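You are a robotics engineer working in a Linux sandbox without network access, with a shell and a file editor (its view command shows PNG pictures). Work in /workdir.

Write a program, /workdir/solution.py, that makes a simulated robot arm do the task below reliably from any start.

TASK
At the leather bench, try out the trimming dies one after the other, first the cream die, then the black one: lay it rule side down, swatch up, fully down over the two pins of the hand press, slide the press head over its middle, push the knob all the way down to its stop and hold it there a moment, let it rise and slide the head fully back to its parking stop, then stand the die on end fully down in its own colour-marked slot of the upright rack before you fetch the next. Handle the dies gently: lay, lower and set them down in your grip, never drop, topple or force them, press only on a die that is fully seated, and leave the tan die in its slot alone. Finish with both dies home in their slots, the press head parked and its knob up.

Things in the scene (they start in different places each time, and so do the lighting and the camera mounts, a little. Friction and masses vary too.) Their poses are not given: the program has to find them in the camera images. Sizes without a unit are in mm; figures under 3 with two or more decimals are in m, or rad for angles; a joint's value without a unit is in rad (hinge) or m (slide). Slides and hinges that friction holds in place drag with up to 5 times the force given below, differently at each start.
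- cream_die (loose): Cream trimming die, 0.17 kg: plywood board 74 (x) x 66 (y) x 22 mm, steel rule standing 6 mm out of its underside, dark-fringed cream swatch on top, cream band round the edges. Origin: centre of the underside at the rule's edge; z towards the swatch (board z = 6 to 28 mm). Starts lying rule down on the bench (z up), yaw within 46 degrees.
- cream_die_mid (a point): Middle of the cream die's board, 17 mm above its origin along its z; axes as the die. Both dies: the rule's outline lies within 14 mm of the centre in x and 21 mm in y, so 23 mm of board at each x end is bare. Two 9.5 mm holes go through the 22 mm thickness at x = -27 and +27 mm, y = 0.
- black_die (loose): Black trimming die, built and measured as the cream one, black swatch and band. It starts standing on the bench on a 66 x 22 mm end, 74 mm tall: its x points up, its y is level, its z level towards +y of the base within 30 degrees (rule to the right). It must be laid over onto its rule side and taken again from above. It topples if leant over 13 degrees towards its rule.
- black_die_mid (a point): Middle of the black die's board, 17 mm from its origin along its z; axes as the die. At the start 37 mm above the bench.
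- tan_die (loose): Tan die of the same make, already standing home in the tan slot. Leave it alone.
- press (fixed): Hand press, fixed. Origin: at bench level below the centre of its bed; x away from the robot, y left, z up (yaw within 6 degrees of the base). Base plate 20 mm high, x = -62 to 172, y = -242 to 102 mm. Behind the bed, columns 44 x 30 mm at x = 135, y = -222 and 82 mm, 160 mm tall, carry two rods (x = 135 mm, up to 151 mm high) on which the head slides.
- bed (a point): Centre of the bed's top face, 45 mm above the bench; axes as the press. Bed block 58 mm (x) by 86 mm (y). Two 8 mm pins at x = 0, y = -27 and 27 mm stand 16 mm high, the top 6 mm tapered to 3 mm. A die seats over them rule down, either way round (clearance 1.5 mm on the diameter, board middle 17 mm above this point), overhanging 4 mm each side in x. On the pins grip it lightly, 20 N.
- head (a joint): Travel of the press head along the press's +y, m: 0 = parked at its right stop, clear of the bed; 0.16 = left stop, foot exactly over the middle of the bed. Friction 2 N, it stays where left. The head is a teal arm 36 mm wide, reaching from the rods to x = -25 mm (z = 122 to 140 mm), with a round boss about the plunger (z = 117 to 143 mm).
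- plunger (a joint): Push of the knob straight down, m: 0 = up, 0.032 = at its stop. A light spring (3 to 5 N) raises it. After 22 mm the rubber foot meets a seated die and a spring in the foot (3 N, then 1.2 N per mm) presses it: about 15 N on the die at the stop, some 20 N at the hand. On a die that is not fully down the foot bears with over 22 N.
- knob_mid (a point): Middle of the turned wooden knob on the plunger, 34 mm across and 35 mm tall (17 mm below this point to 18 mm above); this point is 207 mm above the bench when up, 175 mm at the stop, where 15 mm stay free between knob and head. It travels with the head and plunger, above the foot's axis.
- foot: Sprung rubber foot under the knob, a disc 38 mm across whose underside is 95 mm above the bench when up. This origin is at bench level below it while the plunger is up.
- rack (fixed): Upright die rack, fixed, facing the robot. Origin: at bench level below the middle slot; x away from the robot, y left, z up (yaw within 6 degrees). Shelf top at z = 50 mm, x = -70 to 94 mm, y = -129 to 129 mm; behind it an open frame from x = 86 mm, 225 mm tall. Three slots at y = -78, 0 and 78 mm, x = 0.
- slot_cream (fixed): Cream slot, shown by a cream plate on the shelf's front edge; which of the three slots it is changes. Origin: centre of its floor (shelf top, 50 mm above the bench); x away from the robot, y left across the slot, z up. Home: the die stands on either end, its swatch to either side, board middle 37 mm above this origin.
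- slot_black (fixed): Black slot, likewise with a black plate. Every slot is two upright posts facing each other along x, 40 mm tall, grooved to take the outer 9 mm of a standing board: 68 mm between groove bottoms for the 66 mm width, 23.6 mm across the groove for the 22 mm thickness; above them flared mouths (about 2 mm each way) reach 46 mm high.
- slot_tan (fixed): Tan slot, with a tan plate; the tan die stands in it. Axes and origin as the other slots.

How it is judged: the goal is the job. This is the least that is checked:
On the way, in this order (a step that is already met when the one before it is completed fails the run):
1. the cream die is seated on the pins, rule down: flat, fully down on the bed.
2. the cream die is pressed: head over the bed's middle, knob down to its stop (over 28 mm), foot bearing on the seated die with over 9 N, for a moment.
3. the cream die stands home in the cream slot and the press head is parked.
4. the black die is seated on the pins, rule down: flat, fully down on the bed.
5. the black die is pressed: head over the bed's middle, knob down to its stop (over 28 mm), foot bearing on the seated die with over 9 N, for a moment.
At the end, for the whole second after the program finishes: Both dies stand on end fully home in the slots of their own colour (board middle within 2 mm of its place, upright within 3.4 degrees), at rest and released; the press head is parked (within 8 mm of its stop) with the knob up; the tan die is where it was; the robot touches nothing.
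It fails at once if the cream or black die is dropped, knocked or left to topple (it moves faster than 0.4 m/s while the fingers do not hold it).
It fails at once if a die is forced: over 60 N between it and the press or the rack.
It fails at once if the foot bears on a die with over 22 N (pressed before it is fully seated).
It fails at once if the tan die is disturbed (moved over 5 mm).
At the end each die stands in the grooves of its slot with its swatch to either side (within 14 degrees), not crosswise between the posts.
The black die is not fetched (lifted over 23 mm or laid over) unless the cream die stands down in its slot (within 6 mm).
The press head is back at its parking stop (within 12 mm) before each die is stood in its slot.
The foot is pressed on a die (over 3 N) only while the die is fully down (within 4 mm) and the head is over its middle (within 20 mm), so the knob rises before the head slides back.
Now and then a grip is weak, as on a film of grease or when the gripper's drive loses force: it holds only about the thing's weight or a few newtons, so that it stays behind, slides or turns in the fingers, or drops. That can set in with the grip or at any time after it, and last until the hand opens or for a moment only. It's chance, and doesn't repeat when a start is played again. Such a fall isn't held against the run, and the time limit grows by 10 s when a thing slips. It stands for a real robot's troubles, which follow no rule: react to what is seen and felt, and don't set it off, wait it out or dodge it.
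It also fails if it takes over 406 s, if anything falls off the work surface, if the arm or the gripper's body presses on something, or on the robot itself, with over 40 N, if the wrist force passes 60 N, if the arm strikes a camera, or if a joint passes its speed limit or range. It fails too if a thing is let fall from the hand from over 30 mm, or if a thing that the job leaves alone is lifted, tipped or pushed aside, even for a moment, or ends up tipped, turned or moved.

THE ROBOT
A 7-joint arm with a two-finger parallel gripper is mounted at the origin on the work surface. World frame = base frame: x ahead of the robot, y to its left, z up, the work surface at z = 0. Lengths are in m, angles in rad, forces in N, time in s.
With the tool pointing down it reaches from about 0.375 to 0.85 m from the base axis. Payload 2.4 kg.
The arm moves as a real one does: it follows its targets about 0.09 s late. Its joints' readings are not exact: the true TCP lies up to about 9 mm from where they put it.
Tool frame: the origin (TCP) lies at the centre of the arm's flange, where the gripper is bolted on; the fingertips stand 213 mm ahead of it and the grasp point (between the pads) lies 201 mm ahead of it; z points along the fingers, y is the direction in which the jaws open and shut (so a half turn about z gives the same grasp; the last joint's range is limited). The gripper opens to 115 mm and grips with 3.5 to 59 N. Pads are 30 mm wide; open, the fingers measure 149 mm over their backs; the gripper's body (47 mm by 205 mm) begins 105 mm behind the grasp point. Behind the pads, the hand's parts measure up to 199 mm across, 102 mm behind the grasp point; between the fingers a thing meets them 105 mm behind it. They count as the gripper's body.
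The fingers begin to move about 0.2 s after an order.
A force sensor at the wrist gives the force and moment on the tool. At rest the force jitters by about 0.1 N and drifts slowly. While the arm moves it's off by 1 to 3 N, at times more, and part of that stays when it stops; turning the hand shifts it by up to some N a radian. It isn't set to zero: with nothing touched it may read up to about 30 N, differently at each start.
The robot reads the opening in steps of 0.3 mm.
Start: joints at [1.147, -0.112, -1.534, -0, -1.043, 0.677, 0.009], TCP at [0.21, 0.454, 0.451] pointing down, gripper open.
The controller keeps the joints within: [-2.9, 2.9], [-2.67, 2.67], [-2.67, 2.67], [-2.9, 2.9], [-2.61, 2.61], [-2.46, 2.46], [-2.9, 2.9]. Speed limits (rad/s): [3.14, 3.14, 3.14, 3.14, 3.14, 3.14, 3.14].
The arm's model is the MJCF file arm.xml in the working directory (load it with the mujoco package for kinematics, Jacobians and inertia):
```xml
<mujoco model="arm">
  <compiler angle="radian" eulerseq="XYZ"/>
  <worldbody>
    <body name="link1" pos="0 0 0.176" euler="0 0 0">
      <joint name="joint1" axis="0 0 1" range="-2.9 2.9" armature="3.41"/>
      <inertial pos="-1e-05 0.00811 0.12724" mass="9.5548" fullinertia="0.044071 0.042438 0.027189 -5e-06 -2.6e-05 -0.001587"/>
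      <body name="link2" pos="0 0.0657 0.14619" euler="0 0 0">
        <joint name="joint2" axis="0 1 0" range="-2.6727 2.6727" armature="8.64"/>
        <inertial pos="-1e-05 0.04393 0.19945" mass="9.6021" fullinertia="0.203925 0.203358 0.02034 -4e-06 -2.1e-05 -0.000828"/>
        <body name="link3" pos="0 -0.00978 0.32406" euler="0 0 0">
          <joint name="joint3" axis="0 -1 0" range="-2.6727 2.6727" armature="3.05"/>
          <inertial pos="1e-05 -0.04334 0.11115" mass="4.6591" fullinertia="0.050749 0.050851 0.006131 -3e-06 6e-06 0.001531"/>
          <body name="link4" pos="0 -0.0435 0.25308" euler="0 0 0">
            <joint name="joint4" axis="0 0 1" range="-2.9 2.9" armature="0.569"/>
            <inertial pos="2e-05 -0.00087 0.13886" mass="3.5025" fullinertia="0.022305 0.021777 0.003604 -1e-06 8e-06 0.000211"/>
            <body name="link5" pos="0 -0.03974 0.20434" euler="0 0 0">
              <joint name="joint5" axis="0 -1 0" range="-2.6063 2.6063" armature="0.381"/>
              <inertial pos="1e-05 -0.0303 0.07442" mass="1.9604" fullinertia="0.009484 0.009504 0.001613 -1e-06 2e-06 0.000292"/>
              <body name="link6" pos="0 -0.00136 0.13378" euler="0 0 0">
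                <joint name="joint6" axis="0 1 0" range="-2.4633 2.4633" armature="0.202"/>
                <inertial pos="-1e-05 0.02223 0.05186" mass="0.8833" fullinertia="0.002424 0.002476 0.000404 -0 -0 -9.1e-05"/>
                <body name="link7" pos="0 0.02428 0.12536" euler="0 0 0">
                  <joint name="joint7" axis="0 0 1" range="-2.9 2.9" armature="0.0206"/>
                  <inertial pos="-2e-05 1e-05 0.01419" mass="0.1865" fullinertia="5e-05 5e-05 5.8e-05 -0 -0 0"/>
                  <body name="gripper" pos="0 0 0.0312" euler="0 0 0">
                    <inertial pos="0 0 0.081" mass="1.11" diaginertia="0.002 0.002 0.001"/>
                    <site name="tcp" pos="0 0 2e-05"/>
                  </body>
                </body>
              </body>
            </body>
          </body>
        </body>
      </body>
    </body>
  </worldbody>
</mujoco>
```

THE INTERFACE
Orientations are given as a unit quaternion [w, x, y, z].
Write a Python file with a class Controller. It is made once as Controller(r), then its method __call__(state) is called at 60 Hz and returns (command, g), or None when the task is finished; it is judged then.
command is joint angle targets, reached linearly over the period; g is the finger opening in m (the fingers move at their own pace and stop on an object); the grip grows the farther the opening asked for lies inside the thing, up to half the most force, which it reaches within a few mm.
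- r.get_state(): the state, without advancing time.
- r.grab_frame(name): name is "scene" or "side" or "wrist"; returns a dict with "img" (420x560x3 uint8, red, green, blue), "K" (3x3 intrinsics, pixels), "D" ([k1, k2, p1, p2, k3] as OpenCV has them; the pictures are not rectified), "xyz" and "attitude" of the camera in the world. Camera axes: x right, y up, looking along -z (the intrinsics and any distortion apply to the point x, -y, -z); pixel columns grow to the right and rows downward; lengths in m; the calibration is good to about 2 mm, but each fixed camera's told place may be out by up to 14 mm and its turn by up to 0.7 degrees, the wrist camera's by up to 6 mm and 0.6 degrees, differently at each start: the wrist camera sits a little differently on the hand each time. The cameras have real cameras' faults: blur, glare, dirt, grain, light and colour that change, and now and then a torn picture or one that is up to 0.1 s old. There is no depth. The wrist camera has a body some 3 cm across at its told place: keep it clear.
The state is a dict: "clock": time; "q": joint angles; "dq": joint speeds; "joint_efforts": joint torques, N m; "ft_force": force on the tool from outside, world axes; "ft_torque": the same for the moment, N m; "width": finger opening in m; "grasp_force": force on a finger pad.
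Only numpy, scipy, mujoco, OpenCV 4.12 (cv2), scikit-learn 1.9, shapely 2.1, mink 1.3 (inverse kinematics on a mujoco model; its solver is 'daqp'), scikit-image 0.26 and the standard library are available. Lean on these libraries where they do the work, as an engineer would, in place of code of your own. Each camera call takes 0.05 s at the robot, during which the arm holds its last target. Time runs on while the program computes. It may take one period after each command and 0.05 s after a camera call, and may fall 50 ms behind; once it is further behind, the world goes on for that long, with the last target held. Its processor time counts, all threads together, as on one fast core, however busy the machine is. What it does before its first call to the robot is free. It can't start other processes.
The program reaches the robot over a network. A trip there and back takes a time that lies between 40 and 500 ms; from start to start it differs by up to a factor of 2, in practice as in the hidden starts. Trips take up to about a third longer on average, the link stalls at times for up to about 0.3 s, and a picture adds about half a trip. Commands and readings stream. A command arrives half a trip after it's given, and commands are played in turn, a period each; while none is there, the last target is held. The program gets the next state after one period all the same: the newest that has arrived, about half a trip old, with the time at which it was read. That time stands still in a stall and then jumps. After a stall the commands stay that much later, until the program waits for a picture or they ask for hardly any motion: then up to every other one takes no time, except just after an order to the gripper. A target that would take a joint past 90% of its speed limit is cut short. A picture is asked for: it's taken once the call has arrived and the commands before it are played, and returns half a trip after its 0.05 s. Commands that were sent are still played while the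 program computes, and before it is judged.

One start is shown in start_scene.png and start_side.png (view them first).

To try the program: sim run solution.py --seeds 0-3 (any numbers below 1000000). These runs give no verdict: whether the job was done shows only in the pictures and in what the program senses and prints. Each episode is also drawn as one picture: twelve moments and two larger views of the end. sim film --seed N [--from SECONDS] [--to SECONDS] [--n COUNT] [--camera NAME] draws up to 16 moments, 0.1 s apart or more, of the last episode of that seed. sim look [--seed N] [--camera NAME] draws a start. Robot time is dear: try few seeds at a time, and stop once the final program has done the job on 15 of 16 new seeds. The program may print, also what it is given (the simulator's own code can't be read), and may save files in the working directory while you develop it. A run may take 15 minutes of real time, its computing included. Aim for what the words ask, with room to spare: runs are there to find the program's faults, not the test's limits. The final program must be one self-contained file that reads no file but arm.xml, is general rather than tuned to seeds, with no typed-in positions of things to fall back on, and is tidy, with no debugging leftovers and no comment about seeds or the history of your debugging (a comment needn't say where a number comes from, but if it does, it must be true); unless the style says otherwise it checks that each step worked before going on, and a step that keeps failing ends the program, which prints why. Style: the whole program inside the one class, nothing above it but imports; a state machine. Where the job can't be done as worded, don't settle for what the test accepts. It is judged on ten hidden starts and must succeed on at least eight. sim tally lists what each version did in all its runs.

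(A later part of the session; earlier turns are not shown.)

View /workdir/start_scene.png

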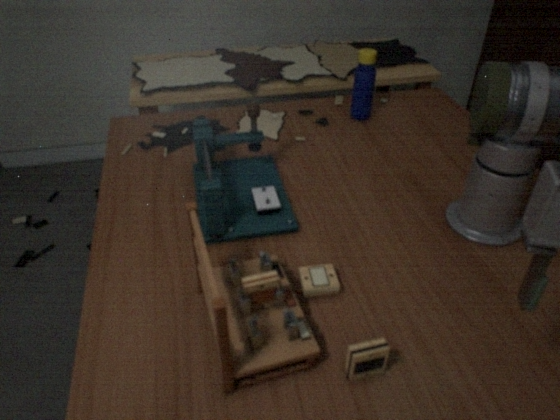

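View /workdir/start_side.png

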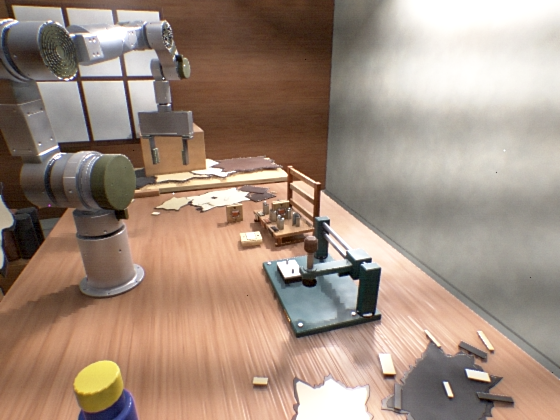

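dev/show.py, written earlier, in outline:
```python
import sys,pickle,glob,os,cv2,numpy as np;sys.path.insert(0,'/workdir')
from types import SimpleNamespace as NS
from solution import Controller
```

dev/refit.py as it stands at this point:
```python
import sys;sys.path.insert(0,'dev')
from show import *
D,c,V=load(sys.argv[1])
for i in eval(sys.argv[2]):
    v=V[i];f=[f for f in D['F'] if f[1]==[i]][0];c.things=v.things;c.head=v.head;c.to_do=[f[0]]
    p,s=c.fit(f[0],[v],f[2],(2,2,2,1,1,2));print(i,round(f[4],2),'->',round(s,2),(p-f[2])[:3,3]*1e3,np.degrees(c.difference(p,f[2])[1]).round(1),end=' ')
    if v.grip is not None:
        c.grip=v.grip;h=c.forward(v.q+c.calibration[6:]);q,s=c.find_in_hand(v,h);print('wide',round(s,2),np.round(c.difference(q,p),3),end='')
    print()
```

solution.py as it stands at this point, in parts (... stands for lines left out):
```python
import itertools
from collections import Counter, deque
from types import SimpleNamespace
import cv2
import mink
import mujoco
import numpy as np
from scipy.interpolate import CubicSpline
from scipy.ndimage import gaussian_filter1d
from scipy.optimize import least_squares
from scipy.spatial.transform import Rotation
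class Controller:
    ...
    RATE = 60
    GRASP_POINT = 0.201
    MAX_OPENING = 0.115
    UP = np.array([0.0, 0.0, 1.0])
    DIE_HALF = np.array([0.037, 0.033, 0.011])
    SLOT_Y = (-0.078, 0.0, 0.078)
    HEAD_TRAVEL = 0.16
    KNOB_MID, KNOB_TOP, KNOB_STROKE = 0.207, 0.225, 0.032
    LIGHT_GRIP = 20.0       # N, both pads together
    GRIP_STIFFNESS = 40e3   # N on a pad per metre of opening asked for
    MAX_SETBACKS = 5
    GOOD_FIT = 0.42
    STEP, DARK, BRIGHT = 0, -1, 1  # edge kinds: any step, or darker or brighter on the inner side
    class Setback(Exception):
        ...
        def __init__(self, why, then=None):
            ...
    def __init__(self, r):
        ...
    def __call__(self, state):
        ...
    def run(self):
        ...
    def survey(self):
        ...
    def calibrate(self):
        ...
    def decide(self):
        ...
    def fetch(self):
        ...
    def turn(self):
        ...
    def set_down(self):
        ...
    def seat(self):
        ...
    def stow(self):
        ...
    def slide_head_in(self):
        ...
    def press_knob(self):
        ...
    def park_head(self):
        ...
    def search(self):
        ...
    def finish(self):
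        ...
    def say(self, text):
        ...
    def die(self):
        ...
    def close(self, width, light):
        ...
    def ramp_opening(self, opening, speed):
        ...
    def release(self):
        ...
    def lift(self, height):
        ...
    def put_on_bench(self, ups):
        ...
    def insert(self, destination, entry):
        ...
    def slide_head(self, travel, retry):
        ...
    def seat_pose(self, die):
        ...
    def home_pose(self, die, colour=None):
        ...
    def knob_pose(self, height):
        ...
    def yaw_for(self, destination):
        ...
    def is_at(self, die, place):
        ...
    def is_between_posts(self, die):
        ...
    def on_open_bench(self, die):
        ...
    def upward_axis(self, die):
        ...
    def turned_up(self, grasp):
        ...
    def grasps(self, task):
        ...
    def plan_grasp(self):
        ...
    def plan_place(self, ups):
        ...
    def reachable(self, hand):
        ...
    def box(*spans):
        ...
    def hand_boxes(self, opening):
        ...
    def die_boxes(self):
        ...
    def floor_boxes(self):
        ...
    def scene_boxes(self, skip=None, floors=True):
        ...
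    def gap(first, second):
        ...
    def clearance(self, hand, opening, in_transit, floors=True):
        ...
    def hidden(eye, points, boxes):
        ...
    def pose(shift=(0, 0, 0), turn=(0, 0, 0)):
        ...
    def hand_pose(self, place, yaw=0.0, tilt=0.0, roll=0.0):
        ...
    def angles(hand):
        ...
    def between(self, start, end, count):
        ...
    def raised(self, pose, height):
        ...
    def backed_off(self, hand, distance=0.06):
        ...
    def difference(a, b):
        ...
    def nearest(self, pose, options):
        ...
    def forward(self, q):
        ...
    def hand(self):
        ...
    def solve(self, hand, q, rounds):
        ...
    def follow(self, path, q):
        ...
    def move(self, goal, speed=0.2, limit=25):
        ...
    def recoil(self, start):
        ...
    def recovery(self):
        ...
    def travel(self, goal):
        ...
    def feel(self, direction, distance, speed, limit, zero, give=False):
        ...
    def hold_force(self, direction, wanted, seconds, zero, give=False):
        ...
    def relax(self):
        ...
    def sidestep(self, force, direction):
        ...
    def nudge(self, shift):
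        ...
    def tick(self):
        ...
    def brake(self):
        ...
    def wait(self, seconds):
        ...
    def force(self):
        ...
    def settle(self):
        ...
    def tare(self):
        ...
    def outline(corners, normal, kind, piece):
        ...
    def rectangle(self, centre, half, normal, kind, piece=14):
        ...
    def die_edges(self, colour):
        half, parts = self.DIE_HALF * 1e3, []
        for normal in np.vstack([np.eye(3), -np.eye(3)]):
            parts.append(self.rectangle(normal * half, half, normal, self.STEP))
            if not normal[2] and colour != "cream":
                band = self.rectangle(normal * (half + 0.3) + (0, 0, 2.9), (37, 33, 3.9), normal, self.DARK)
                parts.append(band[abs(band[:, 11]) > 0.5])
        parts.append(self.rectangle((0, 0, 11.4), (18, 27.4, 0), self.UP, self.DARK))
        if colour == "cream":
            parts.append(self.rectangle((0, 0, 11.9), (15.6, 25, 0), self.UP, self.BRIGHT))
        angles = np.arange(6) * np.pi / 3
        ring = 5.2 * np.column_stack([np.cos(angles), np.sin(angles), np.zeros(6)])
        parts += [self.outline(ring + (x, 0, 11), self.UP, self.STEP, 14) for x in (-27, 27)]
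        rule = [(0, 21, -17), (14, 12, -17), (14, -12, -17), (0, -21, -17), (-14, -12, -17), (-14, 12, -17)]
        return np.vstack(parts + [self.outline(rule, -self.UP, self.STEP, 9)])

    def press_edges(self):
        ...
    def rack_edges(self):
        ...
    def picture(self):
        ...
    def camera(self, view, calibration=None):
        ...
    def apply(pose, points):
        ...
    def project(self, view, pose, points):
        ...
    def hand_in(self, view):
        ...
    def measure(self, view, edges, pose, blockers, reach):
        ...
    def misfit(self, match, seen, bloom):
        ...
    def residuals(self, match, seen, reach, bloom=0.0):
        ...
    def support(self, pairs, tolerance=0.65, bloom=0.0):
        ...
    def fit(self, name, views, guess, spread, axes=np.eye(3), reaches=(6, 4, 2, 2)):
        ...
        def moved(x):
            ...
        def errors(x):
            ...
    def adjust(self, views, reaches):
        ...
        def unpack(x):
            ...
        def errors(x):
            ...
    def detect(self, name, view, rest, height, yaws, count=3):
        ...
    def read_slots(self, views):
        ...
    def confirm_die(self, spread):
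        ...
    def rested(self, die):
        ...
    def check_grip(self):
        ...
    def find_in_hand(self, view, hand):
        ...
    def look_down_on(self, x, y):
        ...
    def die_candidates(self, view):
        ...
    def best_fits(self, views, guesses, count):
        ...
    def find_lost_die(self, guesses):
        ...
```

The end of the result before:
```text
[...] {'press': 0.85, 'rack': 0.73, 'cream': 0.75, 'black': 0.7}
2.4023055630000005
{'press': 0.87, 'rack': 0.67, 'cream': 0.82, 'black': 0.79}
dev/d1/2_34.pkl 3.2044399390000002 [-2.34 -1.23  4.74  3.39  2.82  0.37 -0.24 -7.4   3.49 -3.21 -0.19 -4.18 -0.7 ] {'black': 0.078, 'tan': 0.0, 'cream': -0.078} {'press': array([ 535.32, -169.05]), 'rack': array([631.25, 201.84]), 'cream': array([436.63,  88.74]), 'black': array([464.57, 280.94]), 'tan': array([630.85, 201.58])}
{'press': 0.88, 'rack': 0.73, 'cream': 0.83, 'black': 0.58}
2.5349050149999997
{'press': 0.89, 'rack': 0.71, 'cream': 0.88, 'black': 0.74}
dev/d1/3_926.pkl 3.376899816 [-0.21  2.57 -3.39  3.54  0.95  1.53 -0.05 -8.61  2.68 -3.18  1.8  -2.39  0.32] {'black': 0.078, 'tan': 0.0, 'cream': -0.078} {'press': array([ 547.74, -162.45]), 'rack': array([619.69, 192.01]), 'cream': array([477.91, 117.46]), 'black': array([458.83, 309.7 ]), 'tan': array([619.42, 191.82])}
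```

```bash
cd /workdir; cat > dev/resid.py <<'E'
import sys;sys.path.insert(0,'dev')
from show import *
from collections import defaultdict
D,c,V=load(sys.argv[1])
for i in eval(sys.argv[2]):
    v=V[i];f=[f for f in D['F'] if f[1]==[i]][0];c.things=v.things;c.head=v.head;n=f[0]
    p,s=c.fit(n,[v],f[2],(2,2,.01,.01,.01,2));seen=np.linalg.inv(c.camera(v))@p
    m=c.measure(v,c.edges[n],p,np.concatenate([c.hand_in(v),c.scene_boxes(skip=n)]),2);r=c.misfit(m,seen,0);G=defaultdict(list)
    E=c.edges[n];mid=(E[:,:3]+E[:,3:6])/2
    for P,rr,w in zip(m.points,r,m.strength):
        e=E[np.linalg.norm(mid-P,axis=1).argmin()];k=abs(e[3:6]-e[:3]).argmax();Q=np.round(P*1e3,1).tolist();Q[k]='*'
        G[str(Q) if abs(e[3:6]-e[:3]).sum()-abs(e[3:6]-e[:3])[k]<1e-5 and abs(e[3:6]-e[:3])[k]>.0055 else 'round'].append((rr,w))
    print(i,round(s,2),'; '.join('%s %.2f(%.1f)'%(k,np.median([a for a,b in g]),np.mean([b for a,b in g])) for k,g in G.items()))
E
python dev/resid.py last '[11,12,13,14,15,16]'
```

```text
11 0.69 [37.0, '*', -11.0] 0.00(0.4); [37.0, 33.0, '*'] 0.23(0.8); [37.0, '*', 11.0] -0.00(0.9); [37.0, -33.0, '*'] 0.32(1.0); ['*', -33.0, 11.0] 0.13(1.0); ['*', 33.0, 11.0] 0.20(0.9); [-37.0, '*', 11.0] 0.05(0.9); ['*', -27.4, 11.4] 0.44(1.0); [18.0, '*', 11.4] 0.12(1.0); ['*', 27.4, 11.4] 0.45(1.0); [-18.0, '*', 11.4] 0.15(1.0); ['*', -25.0, 11.9] -0.27(1.0); [15.6, '*', 11.9] 0.14(1.0); ['*', 25.0, 11.9] -0.25(1.0); [-15.6, '*', 11.9] 0.16(1.0); round -0.26(1.0)
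12 0.71 [37.0, '*', -11.0] 0.29(1.0); [37.0, 33.0, '*'] 0.11(0.8); [37.0, '*', 11.0] 0.00(0.8); [37.0, -33.0, '*'] 0.49(1.0); ['*', -33.0, 11.0] 0.20(1.0); ['*', 33.0, 11.0] 0.25(0.9); [-37.0, '*', 11.0] 0.07(0.9); ['*', -27.4, 11.4] 0.75(1.0); [18.0, '*', 11.4] 0.30(1.0); ['*', 27.4, 11.4] 0.83(1.0); [-18.0, '*', 11.4] 0.16(1.0); ['*', -25.0, 11.9] -0.43(1.0); [15.6, '*', 11.9] 0.15(1.0); ['*', 25.0, 11.9] -0.30(1.0); [-15.6, '*', 11.9] 0.23(1.0); round -0.27(1.0)
13 0.73 [37.0, '*', -11.0] -0.24(0.8); [37.0, 33.0, '*'] 0.28(0.9); [37.0, '*', 11.0] -0.00(0.9); [37.0, -33.0, '*'] 0.08(0.9); ['*', -33.0, 11.0] 0.35(0.8); ['*', 33.0, 11.0] 0.58(1.0); [-37.0, '*', 11.0] 0.66(0.9); ['*', -27.4, 11.4] 0.55(1.0); [18.0, '*', 11.4] -0.03(1.0); ['*', 27.4, 11.4] 0.53(1.0); [-18.0, '*', 11.4] -0.08(0.9); ['*', -25.0, 11.9] -0.22(1.0); [15.6, '*', 11.9] 0.73(1.0); ['*', 25.0, 11.9] -0.05(1.0); [-15.6, '*', 11.9] 0.50(0.9); round -0.50(0.9)
14 0.59 [37.0, '*', -11.0] 0.07(0.5); [37.0, 33.0, '*'] 0.39(1.0); [37.0, '*', 11.0] 0.00(0.4); [37.0, -33.0, '*'] 0.04(0.9); ['*', -33.0, 11.0] 0.45(0.8); ['*', 33.0, 11.0] 0.50(1.0); [-37.0, '*', 11.0] 0.63(0.9); ['*', -27.4, 11.4] 0.34(0.9); [18.0, '*', 11.4] 0.08(0.9); ['*', 27.4, 11.4] 0.29(1.0); [-18.0, '*', 11.4] 0.21(0.8); ['*', -25.0, 11.9] 0.11(0.9); [15.6, '*', 11.9] 0.55(1.0); ['*', 25.0, 11.9] 0.07(1.0); [-15.6, '*', 11.9] 0.25(0.7); round -0.46(1.0)
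15 0.59 ['*', -33.0, 11.0] 0.26(0.7); [37.0, '*', 11.0] 0.40(0.9); ['*', 33.0, 11.0] 0.30(1.0); [-37.0, '*', 11.0] 0.00(0.0); [-37.0, '*', -11.0] 0.00(0.2); [-37.0, 33.0, '*'] 0.49(0.9); [-37.0, -33.0, '*'] 0.67(0.8); ['*', -27.4, 11.4] 0.48(1.0); [18.0, '*', 11.4] 0.29(0.9); ['*', 27.4, 11.4] 0.50(1.0); [-18.0, '*', 11.4] 0.01(1.0); ['*', -25.0, 11.9] -0.09(1.0); [15.6, '*', 11.9] 0.13(1.0); ['*', 25.0, 11.9] -0.10(1.0); [-15.6, '*', 11.9] 0.38(1.0); round -0.22(0.9)
16 0.6 ['*', -33.0, 11.0] 0.67(0.8); [37.0, '*', 11.0] 0.32(1.0); ['*', 33.0, 11.0] 0.34(1.0); [-37.0, '*', 11.0] -0.46(0.2); ['*', -27.4, 11.4] 0.81(1.0); [18.0, '*', 11.4] 0.04(1.0); ['*', 27.4, 11.4] 0.64(1.0); [-18.0, '*', 11.4] 0.01(1.0); ['*', -25.0, 11.9] -0.09(1.0); [15.6, '*', 11.9] 0.36(1.0); ['*', 25.0, 11.9] -0.45(1.0); [-15.6, '*', 11.9] 0.44(1.0); round -0.25(0.7)
```

```bash
cd /workdir; sed -i 's/(0, 0, 11.4), (18, 27.4, 0)/(0, 0, 11.4), (18.2, 28, 0)/; s/(15.6, 25, 0)/(15.7, 24.7, 0)/' solution.py; python dev/refit.py last 'range(11,17)'; python dev/mk.py; time sim run dev/run.py --seeds 0 | grep -v '^    \['; python dev/show.py last
```

```text
11 0.63 -> 0.73 [-0.12 -0.11 -0.03] 0.0 
12 0.68 -> 0.79 [0.21 0.05 0.32] 0.4 wide 0.79 [0. 0.]
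13 0.73 -> 0.81 [-0.62  0.13  0.28] 0.1 wide 0.81 [0. 0.]
14 0.58 -> 0.66 [ 0.49 -0.25  0.89] 0.4 
15 0.55 -> 0.65 [-0.01  0.3   0.84] 0.1 
16 0.53 -> 0.69 [-0.37 -0.44  0.47] 0.2 wide 0.69 [0. 0.]
seed 0: ran (265.46 s, 4.09 s of it while the program computed)
  peaks (forces smoothed over 0.04 s; joint_speed as a share of its limit): {'wrist_N': 35.28, 'joint_speed': 0.59}
  printed:
    id 8240182
seed 0 drawn, picture: /workdir/pics/film_13_0.png
1 run
   6.7     adjust {'press': 0.79, 'rack': 0.77, 'cream': 0.84, 'black': 0.65} [-0.1, 0.2, 1.4, 3.7, 5.7, 2.1, 0.7, -6.8, 1.6, -4.7, 1.7, -3.9, 0.3]
  30.1     adjust {'press': 0.82, 'rack': 0.78, 'cream': 0.83, 'black': 0.75} [-2.8, -3.3, 1.7, 2.9, 7.2, 1.7, -0.3, -8.2, 2.8, -3.2, 2.2, -1.3, -0.8]
  30.8     decide cream fetch seat
  34.1     confirm v11 0.72 d=[-0.1 -0.1  0.1] turn 0.1
  39.3     grip v12 [0.78, 0.77, 2] d=[ 0.  -0.1 -0. ] rot [ 0.  -0.4  0.1] F=11.1 w=66.0 g=65.8
  44.7     grip v13 [0.82, 0.82, 2] d=[-0.2  0.1 -0.7] rot [0.  0.3 0.1] F=11.1 w=66.0 g=65.8
  50.7 The die stopped +0.6 mm from fully down.
  53.5     confirm v14 0.67 d=[-0.  -0.1  0.4] turn 0.6
  53.5     decide cream slide_head_in seat
  65.9 Head slid to 160.0 mm.
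  75.5 Knob pushed 31.9 mm with 35 N.
  87.5 Head slid to 0.0 mm.
  88.9     decide cream fetch turn
  94.1     confirm v15 0.65 d=[-0.  -0.3  0.5] turn 0.2
  99.3     grip v16 [0.69, 0.69, 2] d=[-0.6 -0.1 -0.1] rot [ 0.   0.1 -0. ] F=9.4 w=66.0 g=65.8
 103.3     grip v17 [0.73, 0.74, 2] d=[ 0.3 -0.3  0.9] rot [0.  0.4 0.2] F=9.4 w=66.0 g=65.8
 108.0 The die met the bench -0.3 mm from the expected height.
 110.5     confirm v18 0.71 d=[ 0.3  2.4 -0. ] turn 1.1
 110.5     decide cream fetch stow
 113.2     confirm v19 0.58 d=[-0.5 -1.   0.2] turn 1.2
 118.6     grip v20 [0.56, 0.55, 2] d=[-0.3  0.1 -0.2] rot [0.  0.2 0.1] F=29.5 w=21.8 g=19.0
 123.3     grip v21 [0.52, 0.51, 14] d=[ 0.2 -0.3 -0.3] rot [-0.1  0.4  0.4] F=29.5 w=21.8 g=19.0
 133.0 The die stopped +1.6 mm from fully down.
 136.0     confirm v22 0.51 d=[0.4 0.5 0.2] turn 0.7
 136.0 The cream die is home.
 136.0     decide black decide stow
 136.0     decide black fetch turn
 139.2     confirm v23 0.45 d=[ 0.3 -0.7  0.7] turn 0.8
 144.6     grip v24 [0.58, 0.57, 2] d=[0.4 0.2 0.3] rot [0.1 0.4 0.1] F=29.5 w=65.8 g=63.0
 149.0     grip v25 [0.75, 0.77, 2] d=[-0.  -0.4 -0.7] rot [-0.  -0.4 -0.1] F=29.5 w=65.8 g=63.0
 153.6 The die met the bench -0.3 mm from the expected height.
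 156.1     confirm v26 0.77 d=[-0.7  1.2  0.2] turn 0.1
 156.2     decide black fetch seat
 163.5     confirm v27 0.76 d=[-0.1  0.   0.4] turn 0.2
 168.7     grip v28 [0.67, 0.67, 2] d=[ 0.2 -0.3 -0. ] rot [ 0.   0.5 -0. ] F=9.9 w=66.0 g=65.8
 172.2     grip v29 [0.75, 0.75, 2] d=[-0.1  0.1 -0.4] rot [-0.1 -0.1  0. ] F=9.9 w=66.0 g=65.8
 178.2 The die stopped +0.7 mm from fully down.
 181.0     confirm v30 0.69 d=[0.2 0.3 0.3] turn 0.2
 181.0     decide black slide_head_in seat
 193.1 Head slid to 160.0 mm.
 202.7 Knob pushed 31.9 mm with 34 N.
 214.4 Head slid to 0.0 mm.
 215.9     decide black fetch turn
 221.1     confirm v31 0.64 d=[-0.1 -0.1  0.6] turn 0.1
 226.2     grip v32 [0.61, 0.62, 2] d=[-0.9  0.1 -0.5] rot [-0.  -0.   0.1] F=9.6 w=66.0 g=65.8
 230.4     grip v33 [0.72, 0.72, 2] d=[-0.3 -0.3  0.4] rot [-0.   0.6  0. ] F=9.6 w=66.0 g=65.8
 235.1 The die met the bench -0.4 mm from the expected height.
 237.5     confirm v34 0.65 d=[-0.4  1.6  0.2] turn 0.4
 237.5     decide black fetch stow
 240.2     confirm v35 0.68 d=[0.3 0.6 0.2] turn 0.2
 245.7     grip v36 [0.72, 0.72, 2] d=[ 0.  -0.2 -0.2] rot [-0.1  0.1 -0.1] F=29.5 w=21.8 g=19.0
 251.0     grip v37 [0.69, 0.68, 2] d=[ 0.2 -0.2  0. ] rot [0.  0.4 0.2] F=29.5 w=21.8 g=19.0
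 260.3 The die stopped +1.2 mm from fully down.
 263.1     confirm v38 0.60 d=[-0.3  0.4  0.2] turn 0.5
 263.2 The black die is home.
 263.2     decide None decide stow
 263.2     decide None finish stow
 263.9 Both dies are tried out and home, and the press is parked.

real	3m4.266s
user	0m0.032s
sys	0m0.007s
```

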